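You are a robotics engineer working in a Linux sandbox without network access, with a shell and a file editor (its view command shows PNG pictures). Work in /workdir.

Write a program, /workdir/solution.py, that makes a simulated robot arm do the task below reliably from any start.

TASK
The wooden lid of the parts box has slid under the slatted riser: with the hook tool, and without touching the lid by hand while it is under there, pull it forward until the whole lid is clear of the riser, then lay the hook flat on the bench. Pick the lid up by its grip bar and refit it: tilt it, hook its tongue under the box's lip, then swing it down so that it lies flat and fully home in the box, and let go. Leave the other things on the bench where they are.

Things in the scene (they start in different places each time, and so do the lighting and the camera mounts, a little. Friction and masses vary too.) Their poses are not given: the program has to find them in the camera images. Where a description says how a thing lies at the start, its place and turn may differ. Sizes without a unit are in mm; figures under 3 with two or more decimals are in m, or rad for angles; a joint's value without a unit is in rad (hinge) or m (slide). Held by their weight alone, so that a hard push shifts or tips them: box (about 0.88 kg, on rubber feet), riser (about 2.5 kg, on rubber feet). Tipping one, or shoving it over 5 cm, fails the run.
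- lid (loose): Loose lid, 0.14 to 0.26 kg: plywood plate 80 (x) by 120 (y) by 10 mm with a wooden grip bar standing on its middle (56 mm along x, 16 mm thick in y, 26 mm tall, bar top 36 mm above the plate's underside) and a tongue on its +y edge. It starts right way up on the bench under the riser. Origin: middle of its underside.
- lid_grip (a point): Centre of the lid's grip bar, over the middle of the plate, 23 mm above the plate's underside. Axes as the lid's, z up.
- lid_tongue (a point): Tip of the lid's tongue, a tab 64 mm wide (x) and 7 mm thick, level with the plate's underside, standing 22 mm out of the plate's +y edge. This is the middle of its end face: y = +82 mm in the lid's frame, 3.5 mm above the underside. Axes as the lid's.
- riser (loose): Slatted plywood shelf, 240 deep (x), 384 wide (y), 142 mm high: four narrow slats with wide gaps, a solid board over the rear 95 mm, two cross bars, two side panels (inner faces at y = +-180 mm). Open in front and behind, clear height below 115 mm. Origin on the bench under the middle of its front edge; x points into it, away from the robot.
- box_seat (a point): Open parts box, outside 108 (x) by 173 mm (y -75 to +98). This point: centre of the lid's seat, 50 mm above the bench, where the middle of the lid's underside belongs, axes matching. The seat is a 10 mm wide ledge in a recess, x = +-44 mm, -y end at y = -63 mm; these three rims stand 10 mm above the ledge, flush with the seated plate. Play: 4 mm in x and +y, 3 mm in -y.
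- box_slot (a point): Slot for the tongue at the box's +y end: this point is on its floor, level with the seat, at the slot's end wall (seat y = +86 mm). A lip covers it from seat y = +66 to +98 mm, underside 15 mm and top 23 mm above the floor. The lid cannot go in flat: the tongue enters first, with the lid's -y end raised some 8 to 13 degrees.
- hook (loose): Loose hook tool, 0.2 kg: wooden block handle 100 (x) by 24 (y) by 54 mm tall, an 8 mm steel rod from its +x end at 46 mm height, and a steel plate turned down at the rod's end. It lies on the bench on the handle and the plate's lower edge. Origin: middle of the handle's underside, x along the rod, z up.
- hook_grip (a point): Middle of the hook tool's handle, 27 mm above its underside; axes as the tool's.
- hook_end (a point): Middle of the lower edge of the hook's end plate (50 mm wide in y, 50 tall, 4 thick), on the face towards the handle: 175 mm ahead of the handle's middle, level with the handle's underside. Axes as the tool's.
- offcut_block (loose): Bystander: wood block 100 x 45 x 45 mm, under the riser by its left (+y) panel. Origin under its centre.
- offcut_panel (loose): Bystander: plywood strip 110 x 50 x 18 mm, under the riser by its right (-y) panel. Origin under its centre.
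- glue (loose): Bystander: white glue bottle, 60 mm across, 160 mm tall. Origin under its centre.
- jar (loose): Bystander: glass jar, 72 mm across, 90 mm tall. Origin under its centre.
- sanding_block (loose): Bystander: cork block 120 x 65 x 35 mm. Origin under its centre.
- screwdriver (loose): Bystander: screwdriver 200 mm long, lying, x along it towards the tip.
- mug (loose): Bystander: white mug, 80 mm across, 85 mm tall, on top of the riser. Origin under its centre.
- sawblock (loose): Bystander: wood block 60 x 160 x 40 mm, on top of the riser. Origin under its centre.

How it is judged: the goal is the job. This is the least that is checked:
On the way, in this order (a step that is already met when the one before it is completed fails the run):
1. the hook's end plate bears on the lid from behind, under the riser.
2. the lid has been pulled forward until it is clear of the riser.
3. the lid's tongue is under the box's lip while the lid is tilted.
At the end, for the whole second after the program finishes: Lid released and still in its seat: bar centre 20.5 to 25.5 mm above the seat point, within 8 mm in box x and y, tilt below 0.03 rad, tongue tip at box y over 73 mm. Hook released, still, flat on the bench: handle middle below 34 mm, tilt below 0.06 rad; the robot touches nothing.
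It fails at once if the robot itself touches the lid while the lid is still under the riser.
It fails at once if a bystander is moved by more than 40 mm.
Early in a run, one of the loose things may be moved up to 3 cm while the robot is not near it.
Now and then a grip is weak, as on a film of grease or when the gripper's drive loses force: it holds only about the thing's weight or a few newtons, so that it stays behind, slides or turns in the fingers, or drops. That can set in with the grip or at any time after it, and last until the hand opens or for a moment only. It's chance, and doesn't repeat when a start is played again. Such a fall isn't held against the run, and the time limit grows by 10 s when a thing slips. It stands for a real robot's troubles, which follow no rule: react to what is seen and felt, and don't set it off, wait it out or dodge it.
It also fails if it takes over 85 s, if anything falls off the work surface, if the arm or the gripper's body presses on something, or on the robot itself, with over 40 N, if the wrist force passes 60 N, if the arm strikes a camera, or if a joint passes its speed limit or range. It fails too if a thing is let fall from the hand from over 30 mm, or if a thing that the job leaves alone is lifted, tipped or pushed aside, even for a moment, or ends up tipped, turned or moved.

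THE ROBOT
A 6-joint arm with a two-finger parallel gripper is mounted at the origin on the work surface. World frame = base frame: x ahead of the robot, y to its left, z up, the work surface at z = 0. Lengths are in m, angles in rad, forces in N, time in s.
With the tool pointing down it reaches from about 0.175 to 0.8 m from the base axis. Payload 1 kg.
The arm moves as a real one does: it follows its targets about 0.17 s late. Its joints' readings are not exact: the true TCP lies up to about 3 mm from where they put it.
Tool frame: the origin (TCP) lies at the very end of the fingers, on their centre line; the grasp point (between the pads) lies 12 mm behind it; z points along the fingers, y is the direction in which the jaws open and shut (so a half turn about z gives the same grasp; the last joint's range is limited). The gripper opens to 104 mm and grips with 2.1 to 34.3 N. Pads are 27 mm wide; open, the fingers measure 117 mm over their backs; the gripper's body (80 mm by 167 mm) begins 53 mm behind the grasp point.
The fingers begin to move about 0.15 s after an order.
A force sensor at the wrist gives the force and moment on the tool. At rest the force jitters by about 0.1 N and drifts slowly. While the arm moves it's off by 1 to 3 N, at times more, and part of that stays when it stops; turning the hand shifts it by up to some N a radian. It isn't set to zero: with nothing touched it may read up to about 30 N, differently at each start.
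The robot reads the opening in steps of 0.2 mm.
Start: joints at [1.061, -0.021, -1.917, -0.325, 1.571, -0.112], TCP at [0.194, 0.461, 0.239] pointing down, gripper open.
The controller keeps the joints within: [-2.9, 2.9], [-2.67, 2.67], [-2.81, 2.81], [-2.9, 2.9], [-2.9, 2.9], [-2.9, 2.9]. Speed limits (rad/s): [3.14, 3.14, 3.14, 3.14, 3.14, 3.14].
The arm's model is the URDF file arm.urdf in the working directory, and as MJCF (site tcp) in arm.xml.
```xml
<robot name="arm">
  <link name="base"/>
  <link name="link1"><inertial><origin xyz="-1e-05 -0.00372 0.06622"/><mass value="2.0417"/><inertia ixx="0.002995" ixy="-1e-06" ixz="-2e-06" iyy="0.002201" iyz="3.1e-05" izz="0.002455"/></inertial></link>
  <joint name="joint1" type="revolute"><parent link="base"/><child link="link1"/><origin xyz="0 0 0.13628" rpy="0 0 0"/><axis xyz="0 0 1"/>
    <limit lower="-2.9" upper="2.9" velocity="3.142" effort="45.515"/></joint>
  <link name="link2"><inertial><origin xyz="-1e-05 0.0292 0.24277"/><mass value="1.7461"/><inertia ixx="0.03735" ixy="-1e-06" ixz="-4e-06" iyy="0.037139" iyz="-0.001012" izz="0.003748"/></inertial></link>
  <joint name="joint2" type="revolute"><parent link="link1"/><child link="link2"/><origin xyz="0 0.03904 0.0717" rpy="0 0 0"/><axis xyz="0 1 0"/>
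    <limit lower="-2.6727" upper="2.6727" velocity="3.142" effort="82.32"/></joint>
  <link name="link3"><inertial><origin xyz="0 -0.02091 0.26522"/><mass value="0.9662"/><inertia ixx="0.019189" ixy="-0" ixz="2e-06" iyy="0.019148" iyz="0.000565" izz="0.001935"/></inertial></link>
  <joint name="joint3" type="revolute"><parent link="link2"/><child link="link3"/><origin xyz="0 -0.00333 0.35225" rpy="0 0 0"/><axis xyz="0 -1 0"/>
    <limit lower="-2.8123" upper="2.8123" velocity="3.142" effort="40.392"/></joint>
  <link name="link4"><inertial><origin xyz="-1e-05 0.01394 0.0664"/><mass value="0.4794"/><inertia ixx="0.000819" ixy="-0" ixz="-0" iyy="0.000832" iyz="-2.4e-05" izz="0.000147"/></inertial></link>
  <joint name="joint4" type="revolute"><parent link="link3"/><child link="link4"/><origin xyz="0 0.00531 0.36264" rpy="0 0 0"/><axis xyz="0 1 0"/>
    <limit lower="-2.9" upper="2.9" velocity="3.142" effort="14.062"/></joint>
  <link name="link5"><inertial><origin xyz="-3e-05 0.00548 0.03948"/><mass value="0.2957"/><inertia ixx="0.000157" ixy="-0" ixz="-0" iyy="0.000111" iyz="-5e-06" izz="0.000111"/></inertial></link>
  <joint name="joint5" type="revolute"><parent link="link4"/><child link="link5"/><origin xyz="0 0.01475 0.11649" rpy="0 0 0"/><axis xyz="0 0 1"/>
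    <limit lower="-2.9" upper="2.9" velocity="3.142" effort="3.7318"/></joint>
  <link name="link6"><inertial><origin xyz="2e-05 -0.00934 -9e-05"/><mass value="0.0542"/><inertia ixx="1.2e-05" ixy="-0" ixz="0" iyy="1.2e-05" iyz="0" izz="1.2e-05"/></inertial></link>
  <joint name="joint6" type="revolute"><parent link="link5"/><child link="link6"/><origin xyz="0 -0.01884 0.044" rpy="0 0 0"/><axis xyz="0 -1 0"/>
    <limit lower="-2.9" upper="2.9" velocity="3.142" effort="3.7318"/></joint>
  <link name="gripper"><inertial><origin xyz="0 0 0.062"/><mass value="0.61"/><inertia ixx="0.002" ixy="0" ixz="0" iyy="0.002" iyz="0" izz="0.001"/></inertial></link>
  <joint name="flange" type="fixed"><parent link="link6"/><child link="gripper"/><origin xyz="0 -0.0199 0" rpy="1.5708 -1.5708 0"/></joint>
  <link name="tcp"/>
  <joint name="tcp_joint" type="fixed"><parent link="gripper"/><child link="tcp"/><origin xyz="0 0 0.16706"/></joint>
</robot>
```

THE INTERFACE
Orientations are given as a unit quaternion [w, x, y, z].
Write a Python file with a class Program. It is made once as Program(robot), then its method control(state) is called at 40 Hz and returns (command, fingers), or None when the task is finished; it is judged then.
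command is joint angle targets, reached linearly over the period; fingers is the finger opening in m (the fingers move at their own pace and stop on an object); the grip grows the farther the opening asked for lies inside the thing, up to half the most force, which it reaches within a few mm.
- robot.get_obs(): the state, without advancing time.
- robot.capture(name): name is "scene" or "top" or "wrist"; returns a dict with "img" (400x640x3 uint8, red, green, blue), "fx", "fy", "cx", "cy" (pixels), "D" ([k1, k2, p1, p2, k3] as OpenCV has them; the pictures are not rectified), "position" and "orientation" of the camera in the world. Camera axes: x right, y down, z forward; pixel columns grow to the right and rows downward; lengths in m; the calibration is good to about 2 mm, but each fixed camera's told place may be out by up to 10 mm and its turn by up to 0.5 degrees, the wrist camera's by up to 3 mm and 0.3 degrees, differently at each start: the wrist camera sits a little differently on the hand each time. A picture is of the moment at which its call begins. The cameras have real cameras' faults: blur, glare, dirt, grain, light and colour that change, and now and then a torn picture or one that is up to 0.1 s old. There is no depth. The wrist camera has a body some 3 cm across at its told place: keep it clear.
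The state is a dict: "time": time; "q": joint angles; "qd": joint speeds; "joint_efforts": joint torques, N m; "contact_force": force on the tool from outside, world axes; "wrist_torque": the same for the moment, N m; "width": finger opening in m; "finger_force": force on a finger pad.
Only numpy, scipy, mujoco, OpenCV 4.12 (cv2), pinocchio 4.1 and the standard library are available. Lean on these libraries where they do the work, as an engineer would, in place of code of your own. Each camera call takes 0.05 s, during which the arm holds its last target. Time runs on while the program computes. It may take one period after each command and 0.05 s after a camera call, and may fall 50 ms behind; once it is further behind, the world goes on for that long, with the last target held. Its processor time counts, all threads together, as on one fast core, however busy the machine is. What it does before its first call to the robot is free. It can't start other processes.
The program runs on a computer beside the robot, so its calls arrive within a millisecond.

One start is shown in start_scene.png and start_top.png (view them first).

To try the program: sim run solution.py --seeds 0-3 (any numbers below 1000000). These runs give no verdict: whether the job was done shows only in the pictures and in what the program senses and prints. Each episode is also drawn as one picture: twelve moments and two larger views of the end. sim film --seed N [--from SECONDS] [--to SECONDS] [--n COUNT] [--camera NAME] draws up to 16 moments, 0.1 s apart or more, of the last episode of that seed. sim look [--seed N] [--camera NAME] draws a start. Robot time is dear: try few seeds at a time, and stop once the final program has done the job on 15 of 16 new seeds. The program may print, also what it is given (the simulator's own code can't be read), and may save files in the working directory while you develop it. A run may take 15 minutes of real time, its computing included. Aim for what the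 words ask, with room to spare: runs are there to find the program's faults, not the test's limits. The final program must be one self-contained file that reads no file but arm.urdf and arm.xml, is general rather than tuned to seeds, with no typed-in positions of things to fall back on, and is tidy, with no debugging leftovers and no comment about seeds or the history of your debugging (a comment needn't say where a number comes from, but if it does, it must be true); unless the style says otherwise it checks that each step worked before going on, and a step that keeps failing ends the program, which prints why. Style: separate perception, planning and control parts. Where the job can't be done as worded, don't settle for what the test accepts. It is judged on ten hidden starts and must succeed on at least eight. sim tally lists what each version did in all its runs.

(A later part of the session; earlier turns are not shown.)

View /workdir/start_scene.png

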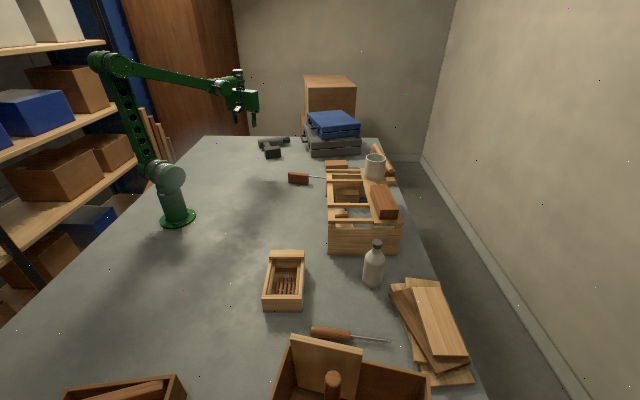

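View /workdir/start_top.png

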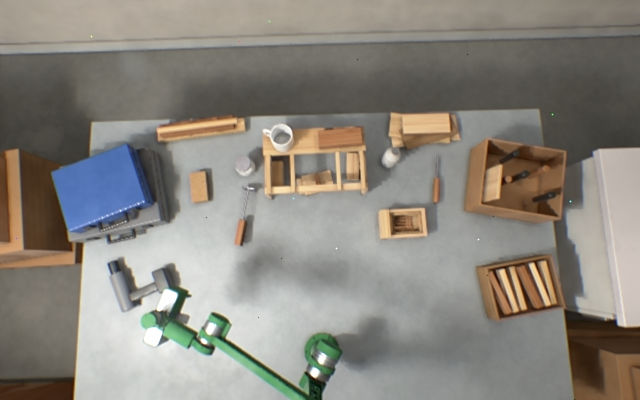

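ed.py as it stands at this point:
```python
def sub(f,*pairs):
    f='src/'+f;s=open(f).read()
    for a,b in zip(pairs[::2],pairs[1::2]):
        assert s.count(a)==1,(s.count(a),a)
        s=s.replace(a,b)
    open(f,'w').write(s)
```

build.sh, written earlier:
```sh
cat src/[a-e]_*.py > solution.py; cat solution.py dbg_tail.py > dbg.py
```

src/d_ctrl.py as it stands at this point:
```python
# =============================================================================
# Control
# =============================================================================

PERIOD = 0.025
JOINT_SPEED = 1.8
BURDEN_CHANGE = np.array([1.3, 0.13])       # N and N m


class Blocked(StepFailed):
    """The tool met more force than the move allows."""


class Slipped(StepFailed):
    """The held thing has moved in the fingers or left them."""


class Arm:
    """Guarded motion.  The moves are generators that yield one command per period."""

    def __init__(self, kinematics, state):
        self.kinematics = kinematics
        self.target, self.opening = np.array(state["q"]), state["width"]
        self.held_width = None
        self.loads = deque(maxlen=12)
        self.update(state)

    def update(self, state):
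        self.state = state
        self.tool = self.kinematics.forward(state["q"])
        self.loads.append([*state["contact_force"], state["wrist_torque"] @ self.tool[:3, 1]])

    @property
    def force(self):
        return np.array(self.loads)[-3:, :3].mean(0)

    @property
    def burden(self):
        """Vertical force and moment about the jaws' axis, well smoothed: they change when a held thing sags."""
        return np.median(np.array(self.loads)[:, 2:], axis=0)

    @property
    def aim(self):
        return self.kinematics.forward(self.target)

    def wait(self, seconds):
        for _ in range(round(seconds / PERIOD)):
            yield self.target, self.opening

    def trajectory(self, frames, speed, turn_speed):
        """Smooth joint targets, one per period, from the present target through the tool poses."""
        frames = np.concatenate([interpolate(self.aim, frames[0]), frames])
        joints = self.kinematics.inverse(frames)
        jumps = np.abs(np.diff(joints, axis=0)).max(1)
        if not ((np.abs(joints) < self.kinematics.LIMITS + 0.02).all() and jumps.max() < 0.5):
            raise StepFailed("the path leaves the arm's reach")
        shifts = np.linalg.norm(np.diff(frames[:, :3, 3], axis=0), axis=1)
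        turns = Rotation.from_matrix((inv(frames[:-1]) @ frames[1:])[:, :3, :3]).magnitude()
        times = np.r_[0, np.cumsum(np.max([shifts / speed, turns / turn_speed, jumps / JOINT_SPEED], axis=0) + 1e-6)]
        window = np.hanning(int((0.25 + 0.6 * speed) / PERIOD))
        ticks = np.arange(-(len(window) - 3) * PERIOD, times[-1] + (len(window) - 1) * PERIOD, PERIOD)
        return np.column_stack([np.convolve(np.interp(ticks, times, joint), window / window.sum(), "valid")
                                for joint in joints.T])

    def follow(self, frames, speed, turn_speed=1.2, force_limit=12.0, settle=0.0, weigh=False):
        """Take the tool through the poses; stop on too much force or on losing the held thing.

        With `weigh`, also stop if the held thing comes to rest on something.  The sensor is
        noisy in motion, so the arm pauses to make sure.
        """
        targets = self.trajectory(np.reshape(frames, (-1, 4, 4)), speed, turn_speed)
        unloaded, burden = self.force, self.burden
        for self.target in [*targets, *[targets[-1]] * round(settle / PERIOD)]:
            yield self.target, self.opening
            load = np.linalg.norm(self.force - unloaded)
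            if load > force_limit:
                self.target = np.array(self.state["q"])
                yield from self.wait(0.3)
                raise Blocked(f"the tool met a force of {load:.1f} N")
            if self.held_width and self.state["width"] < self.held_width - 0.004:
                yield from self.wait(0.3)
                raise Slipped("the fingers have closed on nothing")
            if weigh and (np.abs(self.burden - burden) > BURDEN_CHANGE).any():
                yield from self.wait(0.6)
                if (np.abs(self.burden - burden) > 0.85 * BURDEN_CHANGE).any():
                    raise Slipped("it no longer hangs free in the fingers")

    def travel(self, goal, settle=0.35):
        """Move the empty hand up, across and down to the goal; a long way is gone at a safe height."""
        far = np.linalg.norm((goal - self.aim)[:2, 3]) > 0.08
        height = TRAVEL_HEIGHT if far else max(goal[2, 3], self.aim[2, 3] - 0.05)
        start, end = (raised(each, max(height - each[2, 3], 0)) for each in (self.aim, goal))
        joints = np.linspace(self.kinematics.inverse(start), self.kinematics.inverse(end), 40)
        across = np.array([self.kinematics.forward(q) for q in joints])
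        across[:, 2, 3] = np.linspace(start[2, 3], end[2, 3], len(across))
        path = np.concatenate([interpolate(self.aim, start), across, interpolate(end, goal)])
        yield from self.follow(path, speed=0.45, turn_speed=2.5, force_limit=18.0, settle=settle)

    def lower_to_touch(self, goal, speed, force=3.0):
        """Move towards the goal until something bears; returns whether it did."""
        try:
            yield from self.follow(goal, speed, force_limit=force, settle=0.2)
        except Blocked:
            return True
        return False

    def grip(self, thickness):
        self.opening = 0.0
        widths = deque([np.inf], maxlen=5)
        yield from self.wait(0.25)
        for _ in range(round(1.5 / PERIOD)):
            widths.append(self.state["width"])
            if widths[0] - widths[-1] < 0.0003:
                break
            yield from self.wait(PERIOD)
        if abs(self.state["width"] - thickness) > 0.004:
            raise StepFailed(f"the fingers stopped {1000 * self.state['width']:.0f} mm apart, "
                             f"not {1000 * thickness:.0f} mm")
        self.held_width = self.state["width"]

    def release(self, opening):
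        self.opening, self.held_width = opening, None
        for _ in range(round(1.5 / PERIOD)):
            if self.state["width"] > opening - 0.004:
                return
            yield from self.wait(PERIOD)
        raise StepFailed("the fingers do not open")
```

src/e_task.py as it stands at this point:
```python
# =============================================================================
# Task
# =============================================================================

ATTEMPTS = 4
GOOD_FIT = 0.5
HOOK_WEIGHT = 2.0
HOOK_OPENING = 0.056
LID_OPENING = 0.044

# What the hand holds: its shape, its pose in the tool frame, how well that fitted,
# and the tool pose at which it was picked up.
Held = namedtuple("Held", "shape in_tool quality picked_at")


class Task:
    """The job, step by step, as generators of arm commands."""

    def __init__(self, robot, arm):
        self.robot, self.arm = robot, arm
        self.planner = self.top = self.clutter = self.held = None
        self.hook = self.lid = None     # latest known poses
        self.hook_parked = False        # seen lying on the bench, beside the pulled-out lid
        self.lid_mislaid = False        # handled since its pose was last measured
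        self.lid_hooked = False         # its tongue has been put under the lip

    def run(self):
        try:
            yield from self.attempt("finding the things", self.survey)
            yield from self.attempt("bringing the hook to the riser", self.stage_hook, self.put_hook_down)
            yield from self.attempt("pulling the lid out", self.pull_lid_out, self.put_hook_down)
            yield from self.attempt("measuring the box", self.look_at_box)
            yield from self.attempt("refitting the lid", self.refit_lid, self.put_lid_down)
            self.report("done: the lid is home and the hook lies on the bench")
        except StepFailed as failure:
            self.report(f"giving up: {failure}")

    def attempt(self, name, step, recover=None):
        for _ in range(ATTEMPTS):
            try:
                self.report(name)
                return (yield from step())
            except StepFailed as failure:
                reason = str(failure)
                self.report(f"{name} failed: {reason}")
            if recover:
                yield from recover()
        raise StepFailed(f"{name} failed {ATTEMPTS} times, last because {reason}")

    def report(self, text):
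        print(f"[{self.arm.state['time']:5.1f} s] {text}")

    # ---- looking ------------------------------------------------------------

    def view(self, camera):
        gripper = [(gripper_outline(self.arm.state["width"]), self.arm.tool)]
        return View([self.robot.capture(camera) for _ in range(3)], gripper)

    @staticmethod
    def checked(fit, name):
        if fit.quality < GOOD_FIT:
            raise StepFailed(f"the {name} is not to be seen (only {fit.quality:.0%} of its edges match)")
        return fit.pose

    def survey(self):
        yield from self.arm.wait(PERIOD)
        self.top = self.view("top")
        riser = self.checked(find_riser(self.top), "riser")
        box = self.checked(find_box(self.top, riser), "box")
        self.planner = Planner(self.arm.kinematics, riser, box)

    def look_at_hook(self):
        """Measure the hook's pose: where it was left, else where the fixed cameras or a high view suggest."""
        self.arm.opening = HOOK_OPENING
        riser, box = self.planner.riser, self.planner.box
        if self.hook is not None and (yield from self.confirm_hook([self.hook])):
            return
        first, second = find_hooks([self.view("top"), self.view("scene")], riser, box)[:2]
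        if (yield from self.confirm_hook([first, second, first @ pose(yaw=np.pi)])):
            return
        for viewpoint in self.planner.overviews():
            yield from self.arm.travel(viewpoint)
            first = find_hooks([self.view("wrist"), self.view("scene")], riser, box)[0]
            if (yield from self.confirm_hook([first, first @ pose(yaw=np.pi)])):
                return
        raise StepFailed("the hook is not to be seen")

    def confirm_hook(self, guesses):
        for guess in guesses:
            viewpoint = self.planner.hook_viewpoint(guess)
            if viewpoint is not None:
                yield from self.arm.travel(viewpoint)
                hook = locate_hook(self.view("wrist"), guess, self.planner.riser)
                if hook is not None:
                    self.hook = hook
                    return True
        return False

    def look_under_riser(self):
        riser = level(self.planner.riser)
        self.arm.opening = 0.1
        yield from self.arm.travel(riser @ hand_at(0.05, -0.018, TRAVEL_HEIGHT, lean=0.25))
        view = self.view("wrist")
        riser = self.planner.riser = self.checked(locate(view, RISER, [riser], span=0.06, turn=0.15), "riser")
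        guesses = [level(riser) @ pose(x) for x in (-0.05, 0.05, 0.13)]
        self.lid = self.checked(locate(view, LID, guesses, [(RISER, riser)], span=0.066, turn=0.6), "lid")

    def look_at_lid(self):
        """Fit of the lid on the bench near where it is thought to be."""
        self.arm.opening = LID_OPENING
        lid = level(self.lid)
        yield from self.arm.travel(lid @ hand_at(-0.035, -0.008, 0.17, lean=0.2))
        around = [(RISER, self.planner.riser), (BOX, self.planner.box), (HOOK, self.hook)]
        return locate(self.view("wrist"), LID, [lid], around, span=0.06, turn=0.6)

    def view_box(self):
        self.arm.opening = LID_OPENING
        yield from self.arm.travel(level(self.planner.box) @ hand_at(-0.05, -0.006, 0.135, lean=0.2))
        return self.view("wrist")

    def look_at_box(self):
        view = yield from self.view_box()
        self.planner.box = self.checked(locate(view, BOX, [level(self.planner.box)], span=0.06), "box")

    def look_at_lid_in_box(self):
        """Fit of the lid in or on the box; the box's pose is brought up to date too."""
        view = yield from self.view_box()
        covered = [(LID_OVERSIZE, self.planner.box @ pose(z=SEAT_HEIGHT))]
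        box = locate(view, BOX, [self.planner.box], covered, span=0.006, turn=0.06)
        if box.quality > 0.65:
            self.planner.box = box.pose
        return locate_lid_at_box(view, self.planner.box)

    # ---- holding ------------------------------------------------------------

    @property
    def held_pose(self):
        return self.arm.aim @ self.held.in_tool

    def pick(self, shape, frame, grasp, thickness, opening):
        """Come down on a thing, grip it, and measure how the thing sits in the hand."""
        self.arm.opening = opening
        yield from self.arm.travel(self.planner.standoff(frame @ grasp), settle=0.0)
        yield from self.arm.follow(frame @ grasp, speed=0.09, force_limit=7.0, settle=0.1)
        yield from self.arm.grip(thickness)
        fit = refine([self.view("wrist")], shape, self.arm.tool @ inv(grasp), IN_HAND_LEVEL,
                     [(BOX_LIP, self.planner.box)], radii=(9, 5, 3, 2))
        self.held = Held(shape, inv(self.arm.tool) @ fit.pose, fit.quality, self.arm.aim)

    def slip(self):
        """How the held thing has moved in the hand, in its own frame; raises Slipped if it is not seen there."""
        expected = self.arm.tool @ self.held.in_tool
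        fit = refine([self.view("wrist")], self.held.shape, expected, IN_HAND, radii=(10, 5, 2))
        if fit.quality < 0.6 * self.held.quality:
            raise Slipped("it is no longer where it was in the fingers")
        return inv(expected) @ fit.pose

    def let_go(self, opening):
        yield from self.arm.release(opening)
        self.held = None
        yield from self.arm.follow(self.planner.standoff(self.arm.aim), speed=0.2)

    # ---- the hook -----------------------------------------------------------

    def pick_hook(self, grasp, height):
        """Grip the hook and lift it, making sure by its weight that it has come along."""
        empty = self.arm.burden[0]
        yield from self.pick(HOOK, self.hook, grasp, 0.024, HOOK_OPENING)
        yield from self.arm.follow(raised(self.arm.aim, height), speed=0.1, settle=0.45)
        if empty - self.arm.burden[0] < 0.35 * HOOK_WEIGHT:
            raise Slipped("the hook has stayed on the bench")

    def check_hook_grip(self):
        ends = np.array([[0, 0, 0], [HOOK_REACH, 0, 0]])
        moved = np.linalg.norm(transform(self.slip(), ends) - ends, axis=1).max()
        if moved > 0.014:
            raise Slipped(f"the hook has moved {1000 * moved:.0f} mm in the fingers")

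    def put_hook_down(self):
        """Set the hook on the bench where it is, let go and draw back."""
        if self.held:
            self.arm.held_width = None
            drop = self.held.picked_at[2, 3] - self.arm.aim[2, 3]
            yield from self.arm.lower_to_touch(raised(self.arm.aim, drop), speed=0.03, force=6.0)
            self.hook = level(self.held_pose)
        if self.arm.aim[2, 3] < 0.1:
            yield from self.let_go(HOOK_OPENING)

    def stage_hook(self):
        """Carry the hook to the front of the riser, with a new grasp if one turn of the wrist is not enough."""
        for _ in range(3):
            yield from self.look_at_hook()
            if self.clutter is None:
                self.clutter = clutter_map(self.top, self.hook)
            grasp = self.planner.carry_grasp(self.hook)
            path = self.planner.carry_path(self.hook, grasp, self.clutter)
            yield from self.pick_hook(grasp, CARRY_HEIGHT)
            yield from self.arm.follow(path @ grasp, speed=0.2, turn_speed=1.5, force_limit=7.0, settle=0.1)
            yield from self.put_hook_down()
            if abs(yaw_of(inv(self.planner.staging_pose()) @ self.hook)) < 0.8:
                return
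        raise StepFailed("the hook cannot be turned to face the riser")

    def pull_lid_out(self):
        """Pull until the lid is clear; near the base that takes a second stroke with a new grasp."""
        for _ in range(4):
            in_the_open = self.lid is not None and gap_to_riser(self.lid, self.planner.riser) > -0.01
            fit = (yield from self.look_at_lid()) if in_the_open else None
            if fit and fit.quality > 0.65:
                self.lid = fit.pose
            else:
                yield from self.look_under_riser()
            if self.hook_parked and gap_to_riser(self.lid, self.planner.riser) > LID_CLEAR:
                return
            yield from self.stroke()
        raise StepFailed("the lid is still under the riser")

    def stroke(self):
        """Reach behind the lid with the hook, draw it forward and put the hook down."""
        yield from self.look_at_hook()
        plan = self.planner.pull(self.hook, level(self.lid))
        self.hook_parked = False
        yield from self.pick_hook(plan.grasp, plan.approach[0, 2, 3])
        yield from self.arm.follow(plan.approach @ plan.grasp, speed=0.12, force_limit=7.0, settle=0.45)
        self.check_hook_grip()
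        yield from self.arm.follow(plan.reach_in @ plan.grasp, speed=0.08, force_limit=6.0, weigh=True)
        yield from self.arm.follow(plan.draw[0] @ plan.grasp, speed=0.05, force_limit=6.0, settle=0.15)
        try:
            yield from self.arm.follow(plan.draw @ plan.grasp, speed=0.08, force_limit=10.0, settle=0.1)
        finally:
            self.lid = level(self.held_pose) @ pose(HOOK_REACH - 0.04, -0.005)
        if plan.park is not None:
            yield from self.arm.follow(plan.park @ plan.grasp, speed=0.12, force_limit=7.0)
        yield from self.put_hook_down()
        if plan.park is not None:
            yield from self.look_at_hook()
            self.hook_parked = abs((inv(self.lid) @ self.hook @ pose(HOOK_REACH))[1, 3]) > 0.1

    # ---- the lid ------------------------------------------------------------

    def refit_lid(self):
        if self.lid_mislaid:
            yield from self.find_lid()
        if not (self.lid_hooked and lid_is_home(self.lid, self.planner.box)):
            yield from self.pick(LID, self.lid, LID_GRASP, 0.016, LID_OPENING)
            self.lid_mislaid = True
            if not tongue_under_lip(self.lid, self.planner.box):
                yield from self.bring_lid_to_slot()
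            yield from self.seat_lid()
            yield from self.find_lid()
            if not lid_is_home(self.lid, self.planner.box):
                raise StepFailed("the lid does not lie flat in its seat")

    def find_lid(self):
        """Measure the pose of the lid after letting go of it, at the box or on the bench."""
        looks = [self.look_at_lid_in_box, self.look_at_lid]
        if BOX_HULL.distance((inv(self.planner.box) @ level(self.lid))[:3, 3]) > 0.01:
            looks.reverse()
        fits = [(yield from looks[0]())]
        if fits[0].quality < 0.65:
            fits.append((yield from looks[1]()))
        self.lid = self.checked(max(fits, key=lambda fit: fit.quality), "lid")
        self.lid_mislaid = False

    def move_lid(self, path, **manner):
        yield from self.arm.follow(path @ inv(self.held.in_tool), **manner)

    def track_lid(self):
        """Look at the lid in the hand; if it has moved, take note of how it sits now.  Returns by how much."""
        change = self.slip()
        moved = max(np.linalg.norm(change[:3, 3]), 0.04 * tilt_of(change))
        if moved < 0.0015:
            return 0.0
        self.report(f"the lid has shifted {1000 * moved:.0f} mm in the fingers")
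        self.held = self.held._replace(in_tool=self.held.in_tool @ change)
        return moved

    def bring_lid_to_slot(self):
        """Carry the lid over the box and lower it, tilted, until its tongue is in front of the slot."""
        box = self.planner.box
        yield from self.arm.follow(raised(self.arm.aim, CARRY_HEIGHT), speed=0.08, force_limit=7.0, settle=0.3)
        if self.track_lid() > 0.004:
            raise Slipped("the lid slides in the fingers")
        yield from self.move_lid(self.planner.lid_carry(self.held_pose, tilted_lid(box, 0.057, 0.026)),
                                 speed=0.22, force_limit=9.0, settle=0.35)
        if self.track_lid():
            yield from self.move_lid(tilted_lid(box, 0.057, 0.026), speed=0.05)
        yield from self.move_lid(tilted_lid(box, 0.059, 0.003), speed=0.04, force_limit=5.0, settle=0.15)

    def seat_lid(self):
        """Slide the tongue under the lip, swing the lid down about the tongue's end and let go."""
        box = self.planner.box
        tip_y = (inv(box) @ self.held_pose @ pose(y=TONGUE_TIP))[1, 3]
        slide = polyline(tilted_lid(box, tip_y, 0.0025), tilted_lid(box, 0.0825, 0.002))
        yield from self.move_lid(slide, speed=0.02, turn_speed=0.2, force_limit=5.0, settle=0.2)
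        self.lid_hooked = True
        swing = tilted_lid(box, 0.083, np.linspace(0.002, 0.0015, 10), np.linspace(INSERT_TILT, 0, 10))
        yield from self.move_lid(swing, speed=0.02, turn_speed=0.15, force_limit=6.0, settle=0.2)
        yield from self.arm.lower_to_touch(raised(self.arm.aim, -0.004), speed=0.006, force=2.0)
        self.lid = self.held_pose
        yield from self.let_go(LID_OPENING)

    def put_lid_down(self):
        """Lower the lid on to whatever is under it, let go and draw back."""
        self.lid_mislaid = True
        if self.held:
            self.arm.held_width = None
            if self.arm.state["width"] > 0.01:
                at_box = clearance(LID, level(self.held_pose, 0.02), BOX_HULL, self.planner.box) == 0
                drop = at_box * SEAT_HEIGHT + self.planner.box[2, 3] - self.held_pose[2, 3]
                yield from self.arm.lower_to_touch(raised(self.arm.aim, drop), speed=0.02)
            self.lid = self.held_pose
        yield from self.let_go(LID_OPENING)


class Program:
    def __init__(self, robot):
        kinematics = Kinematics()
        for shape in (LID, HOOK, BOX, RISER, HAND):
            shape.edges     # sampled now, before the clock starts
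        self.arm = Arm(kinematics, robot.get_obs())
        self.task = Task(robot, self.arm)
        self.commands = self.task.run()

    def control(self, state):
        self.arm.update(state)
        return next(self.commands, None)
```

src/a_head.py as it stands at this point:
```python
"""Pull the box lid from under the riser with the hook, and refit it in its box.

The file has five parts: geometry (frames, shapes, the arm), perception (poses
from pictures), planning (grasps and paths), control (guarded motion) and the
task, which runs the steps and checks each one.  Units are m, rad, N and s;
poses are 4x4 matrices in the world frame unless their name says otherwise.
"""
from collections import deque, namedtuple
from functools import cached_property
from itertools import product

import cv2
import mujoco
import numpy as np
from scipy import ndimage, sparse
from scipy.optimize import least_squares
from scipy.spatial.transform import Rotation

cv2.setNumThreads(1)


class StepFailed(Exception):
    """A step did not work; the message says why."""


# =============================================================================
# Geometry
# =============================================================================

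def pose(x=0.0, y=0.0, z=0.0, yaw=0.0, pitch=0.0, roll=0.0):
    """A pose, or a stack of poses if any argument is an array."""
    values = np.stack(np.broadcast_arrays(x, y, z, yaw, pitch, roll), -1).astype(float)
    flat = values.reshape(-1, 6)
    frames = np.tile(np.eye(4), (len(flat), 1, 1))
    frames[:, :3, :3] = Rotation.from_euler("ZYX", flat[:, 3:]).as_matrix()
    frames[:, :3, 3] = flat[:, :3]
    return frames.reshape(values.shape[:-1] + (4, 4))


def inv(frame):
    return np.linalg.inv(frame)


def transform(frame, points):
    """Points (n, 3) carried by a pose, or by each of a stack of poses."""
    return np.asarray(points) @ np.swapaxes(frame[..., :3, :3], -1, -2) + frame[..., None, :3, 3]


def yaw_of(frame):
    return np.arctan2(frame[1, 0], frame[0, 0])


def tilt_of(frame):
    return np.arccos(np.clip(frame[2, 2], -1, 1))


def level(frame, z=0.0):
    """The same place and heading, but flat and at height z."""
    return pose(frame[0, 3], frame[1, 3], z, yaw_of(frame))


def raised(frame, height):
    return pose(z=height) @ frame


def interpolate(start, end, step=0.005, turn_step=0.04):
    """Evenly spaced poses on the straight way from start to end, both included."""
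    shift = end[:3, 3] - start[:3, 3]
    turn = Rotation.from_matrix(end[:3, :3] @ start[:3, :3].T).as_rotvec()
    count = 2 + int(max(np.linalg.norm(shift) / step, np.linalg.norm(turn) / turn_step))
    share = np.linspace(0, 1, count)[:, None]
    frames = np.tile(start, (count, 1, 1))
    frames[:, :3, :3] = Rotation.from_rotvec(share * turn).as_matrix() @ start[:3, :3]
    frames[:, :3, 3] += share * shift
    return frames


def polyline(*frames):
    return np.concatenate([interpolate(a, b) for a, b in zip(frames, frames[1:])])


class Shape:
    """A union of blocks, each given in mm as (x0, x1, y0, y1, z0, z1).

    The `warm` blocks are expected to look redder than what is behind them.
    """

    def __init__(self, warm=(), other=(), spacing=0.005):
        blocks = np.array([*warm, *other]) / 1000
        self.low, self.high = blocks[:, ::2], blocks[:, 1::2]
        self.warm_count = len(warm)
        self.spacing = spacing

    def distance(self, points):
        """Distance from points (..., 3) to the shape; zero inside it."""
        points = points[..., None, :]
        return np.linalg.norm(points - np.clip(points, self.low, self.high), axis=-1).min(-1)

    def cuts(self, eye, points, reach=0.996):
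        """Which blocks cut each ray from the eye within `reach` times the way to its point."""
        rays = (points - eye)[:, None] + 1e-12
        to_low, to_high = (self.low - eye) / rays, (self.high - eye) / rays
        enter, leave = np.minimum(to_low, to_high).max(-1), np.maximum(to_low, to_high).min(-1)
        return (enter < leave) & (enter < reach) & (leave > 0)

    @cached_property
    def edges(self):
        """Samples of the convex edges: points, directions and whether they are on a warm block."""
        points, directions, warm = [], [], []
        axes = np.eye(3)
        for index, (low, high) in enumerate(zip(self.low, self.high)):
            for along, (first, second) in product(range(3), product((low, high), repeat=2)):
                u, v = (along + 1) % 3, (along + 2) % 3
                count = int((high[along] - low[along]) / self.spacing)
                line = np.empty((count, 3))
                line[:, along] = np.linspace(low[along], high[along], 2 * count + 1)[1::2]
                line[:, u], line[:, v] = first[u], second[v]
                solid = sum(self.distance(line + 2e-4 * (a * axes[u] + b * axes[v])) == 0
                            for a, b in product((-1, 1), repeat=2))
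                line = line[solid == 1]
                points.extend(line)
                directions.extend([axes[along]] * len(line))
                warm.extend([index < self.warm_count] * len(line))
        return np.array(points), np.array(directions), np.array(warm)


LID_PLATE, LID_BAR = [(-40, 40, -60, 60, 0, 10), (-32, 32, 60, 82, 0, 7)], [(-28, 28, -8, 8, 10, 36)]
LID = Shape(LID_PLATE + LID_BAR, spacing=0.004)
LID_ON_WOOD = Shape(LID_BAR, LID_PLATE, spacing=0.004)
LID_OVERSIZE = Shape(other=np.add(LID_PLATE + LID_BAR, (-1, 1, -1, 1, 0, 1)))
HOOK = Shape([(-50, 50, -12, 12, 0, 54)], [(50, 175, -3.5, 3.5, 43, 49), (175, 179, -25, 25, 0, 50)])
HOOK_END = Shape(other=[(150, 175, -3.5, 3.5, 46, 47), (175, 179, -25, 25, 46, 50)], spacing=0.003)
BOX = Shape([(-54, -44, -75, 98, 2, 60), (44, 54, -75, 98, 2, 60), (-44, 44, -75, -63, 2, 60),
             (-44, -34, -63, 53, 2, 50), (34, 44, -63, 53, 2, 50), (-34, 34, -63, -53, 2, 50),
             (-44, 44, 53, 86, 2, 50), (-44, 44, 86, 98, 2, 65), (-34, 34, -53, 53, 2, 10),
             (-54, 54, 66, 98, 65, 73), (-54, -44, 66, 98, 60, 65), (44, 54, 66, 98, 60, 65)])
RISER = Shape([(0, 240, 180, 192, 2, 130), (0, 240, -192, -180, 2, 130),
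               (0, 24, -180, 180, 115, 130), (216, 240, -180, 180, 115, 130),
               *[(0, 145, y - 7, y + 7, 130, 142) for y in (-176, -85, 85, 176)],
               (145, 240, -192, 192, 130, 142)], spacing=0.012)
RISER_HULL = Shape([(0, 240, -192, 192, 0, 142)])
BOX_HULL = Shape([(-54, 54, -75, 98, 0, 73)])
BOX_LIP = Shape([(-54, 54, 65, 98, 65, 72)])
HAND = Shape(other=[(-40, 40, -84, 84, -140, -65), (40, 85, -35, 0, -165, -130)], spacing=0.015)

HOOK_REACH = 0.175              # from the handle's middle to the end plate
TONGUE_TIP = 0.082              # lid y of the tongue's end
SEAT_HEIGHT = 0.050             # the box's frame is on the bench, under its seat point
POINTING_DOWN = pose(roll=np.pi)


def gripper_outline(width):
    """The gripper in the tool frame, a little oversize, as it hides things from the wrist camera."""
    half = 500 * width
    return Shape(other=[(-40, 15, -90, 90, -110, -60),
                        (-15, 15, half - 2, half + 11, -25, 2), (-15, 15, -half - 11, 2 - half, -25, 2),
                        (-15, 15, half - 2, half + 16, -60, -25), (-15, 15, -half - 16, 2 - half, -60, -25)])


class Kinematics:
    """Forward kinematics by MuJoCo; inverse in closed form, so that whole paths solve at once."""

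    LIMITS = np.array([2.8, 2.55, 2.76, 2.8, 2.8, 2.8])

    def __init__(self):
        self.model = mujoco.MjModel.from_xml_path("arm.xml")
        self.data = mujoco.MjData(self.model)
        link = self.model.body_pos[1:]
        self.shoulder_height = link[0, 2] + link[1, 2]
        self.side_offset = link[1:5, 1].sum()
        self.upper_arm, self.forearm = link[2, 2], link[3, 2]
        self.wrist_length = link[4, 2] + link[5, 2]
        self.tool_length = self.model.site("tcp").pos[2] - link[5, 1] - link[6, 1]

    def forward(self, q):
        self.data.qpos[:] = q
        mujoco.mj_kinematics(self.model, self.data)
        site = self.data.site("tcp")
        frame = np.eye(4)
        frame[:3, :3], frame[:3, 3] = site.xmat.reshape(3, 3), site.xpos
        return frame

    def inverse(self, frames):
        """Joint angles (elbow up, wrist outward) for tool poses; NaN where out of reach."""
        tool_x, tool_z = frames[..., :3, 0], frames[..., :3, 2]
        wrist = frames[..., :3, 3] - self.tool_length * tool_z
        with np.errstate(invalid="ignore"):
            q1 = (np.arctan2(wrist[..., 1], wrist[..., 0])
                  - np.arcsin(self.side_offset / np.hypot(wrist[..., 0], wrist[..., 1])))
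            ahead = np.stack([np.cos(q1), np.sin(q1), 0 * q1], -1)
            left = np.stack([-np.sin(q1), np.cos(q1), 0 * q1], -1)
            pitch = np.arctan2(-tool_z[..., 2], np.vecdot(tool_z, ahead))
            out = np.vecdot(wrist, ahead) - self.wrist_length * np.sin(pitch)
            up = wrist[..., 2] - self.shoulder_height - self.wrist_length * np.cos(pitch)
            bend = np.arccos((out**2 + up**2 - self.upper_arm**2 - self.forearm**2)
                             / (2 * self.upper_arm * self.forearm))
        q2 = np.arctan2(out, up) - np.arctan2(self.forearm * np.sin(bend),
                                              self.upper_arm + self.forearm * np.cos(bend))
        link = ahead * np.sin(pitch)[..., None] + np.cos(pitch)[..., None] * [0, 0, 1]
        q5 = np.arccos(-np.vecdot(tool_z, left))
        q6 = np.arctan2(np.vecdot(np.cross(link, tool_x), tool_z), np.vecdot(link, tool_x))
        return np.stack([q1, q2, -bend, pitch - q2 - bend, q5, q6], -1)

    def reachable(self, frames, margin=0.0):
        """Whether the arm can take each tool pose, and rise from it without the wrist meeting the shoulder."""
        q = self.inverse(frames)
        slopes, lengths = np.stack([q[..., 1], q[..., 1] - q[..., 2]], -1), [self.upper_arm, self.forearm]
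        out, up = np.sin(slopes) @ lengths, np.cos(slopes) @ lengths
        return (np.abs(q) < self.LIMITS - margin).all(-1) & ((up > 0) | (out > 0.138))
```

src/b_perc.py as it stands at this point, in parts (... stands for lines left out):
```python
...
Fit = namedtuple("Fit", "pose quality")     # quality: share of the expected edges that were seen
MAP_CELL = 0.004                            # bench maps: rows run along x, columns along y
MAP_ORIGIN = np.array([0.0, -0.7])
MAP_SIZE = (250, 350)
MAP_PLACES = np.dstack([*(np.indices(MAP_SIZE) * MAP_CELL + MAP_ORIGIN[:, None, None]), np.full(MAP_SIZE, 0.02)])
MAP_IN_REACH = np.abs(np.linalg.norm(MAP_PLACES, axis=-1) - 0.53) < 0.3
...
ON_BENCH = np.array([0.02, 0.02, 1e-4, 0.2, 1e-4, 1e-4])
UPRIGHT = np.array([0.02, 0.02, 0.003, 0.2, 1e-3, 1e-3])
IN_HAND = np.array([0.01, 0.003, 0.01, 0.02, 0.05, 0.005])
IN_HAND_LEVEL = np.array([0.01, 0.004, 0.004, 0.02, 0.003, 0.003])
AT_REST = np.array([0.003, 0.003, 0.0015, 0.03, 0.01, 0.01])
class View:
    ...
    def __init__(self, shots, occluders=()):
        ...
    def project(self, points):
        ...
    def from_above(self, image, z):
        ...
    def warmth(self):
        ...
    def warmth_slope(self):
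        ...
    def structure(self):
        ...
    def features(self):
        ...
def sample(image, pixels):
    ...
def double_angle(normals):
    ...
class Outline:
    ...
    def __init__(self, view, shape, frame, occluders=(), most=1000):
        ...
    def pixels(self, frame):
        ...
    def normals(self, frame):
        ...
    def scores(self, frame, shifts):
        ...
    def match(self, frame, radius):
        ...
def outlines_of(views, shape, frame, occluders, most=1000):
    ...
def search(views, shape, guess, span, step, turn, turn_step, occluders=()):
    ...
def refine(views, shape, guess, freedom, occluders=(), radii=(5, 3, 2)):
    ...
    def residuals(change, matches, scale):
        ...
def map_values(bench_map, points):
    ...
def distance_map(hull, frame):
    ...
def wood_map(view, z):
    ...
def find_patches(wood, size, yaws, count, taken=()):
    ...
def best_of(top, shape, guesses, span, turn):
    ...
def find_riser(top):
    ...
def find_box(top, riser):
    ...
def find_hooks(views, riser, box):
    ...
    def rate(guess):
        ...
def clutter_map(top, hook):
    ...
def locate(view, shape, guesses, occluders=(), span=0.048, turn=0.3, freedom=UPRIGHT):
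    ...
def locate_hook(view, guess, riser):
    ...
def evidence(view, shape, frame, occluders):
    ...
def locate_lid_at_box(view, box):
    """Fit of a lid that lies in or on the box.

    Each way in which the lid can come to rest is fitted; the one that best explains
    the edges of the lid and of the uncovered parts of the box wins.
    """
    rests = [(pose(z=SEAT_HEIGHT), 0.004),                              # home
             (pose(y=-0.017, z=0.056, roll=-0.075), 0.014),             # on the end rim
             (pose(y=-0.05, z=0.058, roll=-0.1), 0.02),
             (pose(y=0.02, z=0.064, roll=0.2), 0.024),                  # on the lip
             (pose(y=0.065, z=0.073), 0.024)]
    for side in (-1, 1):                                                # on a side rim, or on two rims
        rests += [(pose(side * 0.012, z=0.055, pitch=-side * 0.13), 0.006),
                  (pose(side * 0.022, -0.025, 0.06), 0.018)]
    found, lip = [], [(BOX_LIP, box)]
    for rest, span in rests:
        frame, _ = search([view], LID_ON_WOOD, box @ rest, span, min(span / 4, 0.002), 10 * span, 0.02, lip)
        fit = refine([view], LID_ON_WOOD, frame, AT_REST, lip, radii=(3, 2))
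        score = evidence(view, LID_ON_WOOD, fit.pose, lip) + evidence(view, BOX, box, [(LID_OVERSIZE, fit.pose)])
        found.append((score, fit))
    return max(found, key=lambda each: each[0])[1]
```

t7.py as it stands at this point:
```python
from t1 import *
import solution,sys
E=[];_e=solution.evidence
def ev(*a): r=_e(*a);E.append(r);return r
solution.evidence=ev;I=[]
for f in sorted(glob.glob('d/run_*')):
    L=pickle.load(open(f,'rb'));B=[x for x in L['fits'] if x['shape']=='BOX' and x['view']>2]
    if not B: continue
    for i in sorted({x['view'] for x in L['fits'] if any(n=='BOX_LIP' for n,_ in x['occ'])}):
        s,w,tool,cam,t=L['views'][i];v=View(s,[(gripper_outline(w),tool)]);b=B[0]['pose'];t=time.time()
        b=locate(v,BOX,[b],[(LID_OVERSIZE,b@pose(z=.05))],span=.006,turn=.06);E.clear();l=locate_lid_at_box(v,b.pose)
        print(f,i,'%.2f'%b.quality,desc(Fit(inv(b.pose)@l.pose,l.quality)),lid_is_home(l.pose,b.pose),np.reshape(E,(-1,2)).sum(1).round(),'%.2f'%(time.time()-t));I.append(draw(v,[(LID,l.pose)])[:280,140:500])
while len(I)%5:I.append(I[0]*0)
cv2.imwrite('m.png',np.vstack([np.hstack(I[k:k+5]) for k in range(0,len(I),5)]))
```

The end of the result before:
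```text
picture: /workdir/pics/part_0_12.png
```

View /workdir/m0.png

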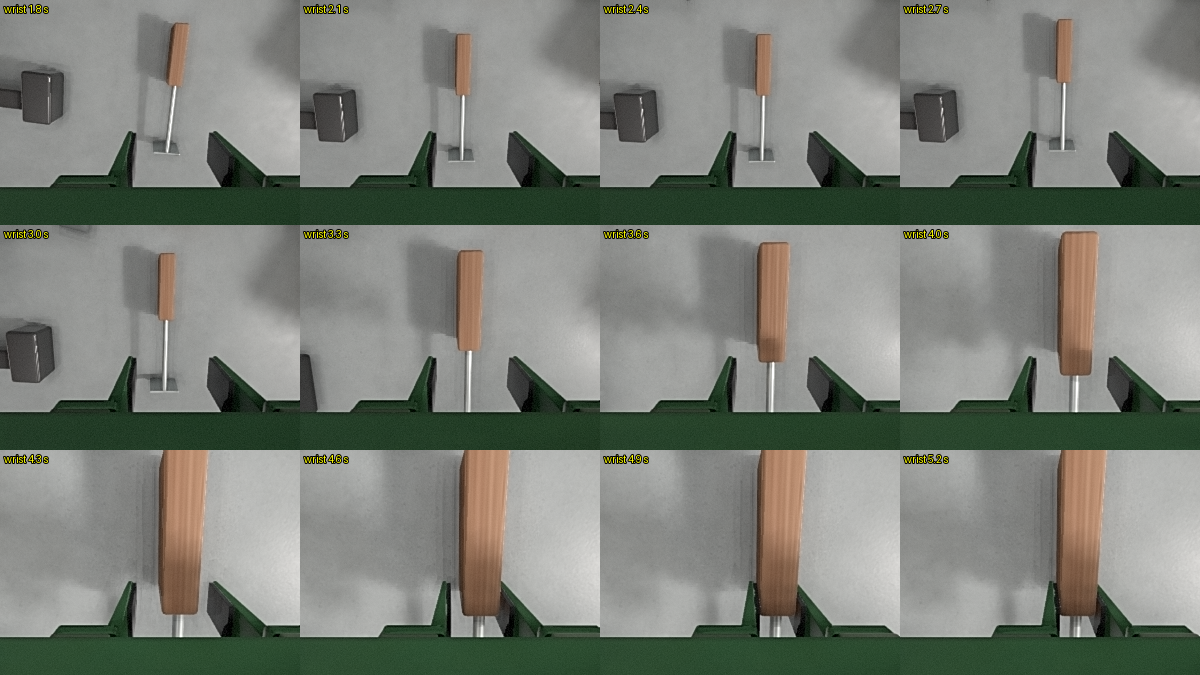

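```bash
cd /workdir; mv d/run_* old/; python - <<'E'
from ed import sub
sub('d_ctrl.py','''        self.held_width = None
        self.loads = deque(maxlen=12)
''','''        self.held_width = None          # of the thing in the fingers, while the grip is watched
        self.least_grip = 0.0           # finger force below which that grip counts as lost
        self.loads, self.grips = deque(maxlen=12), deque(maxlen=4)
''','''        self.tool = self.kinematics.forward(state["q"])
''','''        self.tool = self.kinematics.forward(state["q"])
        self.grips.append(state["finger_force"])
''','''            if weigh and''','''            if self.held_width and max(self.grips) < self.least_grip:
                yield from self.wait(0.3)
                raise Slipped("the grip has lost its force")
            if weigh and''','def grip(self, thickness):','def grip(self, thickness, least_grip):','''        self.held_width = self.state["width"]
''','''        self.held_width, self.least_grip = self.state["width"], least_grip
''')
sub('e_task.py','thickness, opening):','thickness, opening, least_grip=0.0):','self.arm.grip(thickness)','self.arm.grip(thickness, least_grip)',
'''        self.arm.opening = opening
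        yield from self.arm.travel(self.planner.standoff(frame @ grasp), settle=0.0)
''','','thickness, opening, least_grip=0.0','thickness, least_grip=0.0','Come down on a thing, grip it,','Come down from the standoff, grip,',
'''        empty = self.arm.burden[0]
        yield from self.pick(HOOK, self.hook, grasp, 0.024, HOOK_OPENING)
''','''        hook, standoff = self.hook, self.planner.standoff(self.hook @ grasp)
        yield from self.arm.travel(standoff, settle=0.45)
        empty = self.arm.burden[0]
        close_up, _ = search([self.view("wrist")], HOOK, hook, 0.032, 0.001, 0.06, 0.03, [(RISER, self.planner.riser)])
        if distance(close_up, hook) > 0.008:
            yield from self.look_at_hook()
            if distance(self.hook, hook) > 0.004:
                raise StepFailed("the hook has been moved")
            yield from self.arm.travel(standoff)
        yield from self.pick(HOOK, hook, grasp, HANDLE_THICKNESS, FIRM_GRIP)
''','''            yield from self.pick(LID, self.lid, LID_GRASP, 0.016, LID_OPENING)
''','''            yield from self.arm.travel(self.planner.standoff(self.lid @ LID_GRASP), settle=0.0)
            yield from self.pick(LID, self.lid, LID_GRASP, BAR_THICKNESS)
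''','HOOK_WEIGHT = 2.0\n','HOOK_WEIGHT = 2.0\nFIRM_GRIP = 7.0\n',
'''force_limit=10.0, settle=0.1)
''','''force_limit=10.0, settle=0.3)
            self.check_hook_grip()
''','''        if self.track_lid() > 0.004:
            raise Slipped("the lid slides in the fingers")''','''        if self.track_lid() > 0.004 or max(self.arm.grips) < FIRM_GRIP:
            raise Slipped("the lid is not held firmly")''',
'if fit and fit.quality > 0.65:','if fit and fit.quality > GOOD_FIT:',
'''        fits = [(yield from looks[0]())]
        if fits[0].quality < 0.65:
            fits.append((yield from looks[1]()))
        self.lid = self.checked(max(fits, key=lambda fit: fit.quality), "lid")
''','''        for look in looks:
            fit = yield from look()
            if fit.quality >= GOOD_FIT:
                break
        self.lid = self.checked(fit, "lid")
''','around, span=0.06, turn=0.6','around, span=0.075, turn=0.6')
sub('a_head.py','def level(','''def distance(first, second):
    """Horizontal distance between two poses."""
    return np.linalg.norm((first - second)[:2, 3])


def level(''','TONGUE_TIP =','HANDLE_THICKNESS = 0.024\nBAR_THICKNESS = 0.016\nTONGUE_TIP =')
sub('d_ctrl.py','np.linalg.norm((goal - self.aim)[:2, 3]) > 0.08','distance(goal, self.aim) > 0.08')
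sub('b_perc.py','found, lip = [], [(BOX_LIP, box)]','lip = [(BOX_LIP, box)]\n    found = [(evidence(view, BOX, box, []), Fit(box, 0.0))]             # no lid at all')
E
sh build.sh; sed -i "s#d/run_\*#old/run_*#; s/any(n=='BOX_LIP' for n,_ in x\['occ'\])/any(n=='BOX_LIP' for n,_ in x['occ']) and L['views'][x['view']][1]>.03/; s/np.reshape(E,(-1,2))/round(E[0]),np.reshape(E[1:],(-1,2))/" t7.py; python t7.py
```

```text
old/run_28923.pkl 31 0.92 [ 0.2 -0.1 49.5] [-0.1  0.1 -0. ] q=0.95 True 158 [265. 198. 126. 166. 115. 147. 120. 163. 154.] 0.73
old/run_28923.pkl 32 0.91 [ 0.2  0.  49.6] [-0.1  0.  -0. ] q=0.93 True 159 [263. 205. 128. 168. 112. 199. 122. 164. 152.] 0.73
old/run_32737.pkl 14 0.89 [ 1.2 -0.8 48.9] [-0.1 -0.   0.1] q=0.81 True 162 [250. 214. 132. 162. 104. 163. 148. 179. 134.] 0.69
old/run_33129.pkl 15 0.90 [ 0.7  0.2 49.7] [-0.4  0.1  0.2] q=0.76 True 156 [247. 188. 129. 148. 104. 192. 122. 155. 120.] 0.71
old/run_41284.pkl 15 0.91 [-0.   1.5 49.5] [ 0.  -0.  -0.1] q=0.90 True 140 [252. 177. 123. 157. 101. 218. 135. 157. 104.] 0.74
old/run_41284.pkl 16 0.89 [-0.1  1.6 49.4] [-0.1 -0.  -0.1] q=0.91 True 142 [253. 203. 126. 162. 101. 196. 135. 153. 111.] 0.71
old/run_47360.pkl 14 0.76 [ 1.9 13.8 63.2] [-0.3 -0.  11.2] q=0.68 False 122 [143. 130.  93. 198. 106.  97.  82. 124. 117.] 0.76
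old/run_47360.pkl 18 0.90 [ 0.9  3.8 49.6] [-0.2 -0.1  0. ] q=0.83 True 160 [257. 178. 147. 182. 112. 177. 122. 159. 158.] 0.73
old/run_62188.pkl 24 0.90 [ 0.  0. -0.] [-0.  0. -0.] q=0.00 True 196 [160. 147. 146. 157. 127. 136. 144. 132. 113.] 0.79
old/run_62188.pkl 28 0.90 [ 0.4  1.1 49.4] [-0.  -0.   0.1] q=0.84 True 164 [273. 176. 141. 176. 112. 160. 137. 156. 115.] 0.75
old/run_78950.pkl 22 0.90 [ 0.9 -0.3 49.2] [-0.3 -0.1 -0.2] q=0.88 True 158 [275. 224. 136. 171. 112. 170. 138. 141.  86.] 0.81
```

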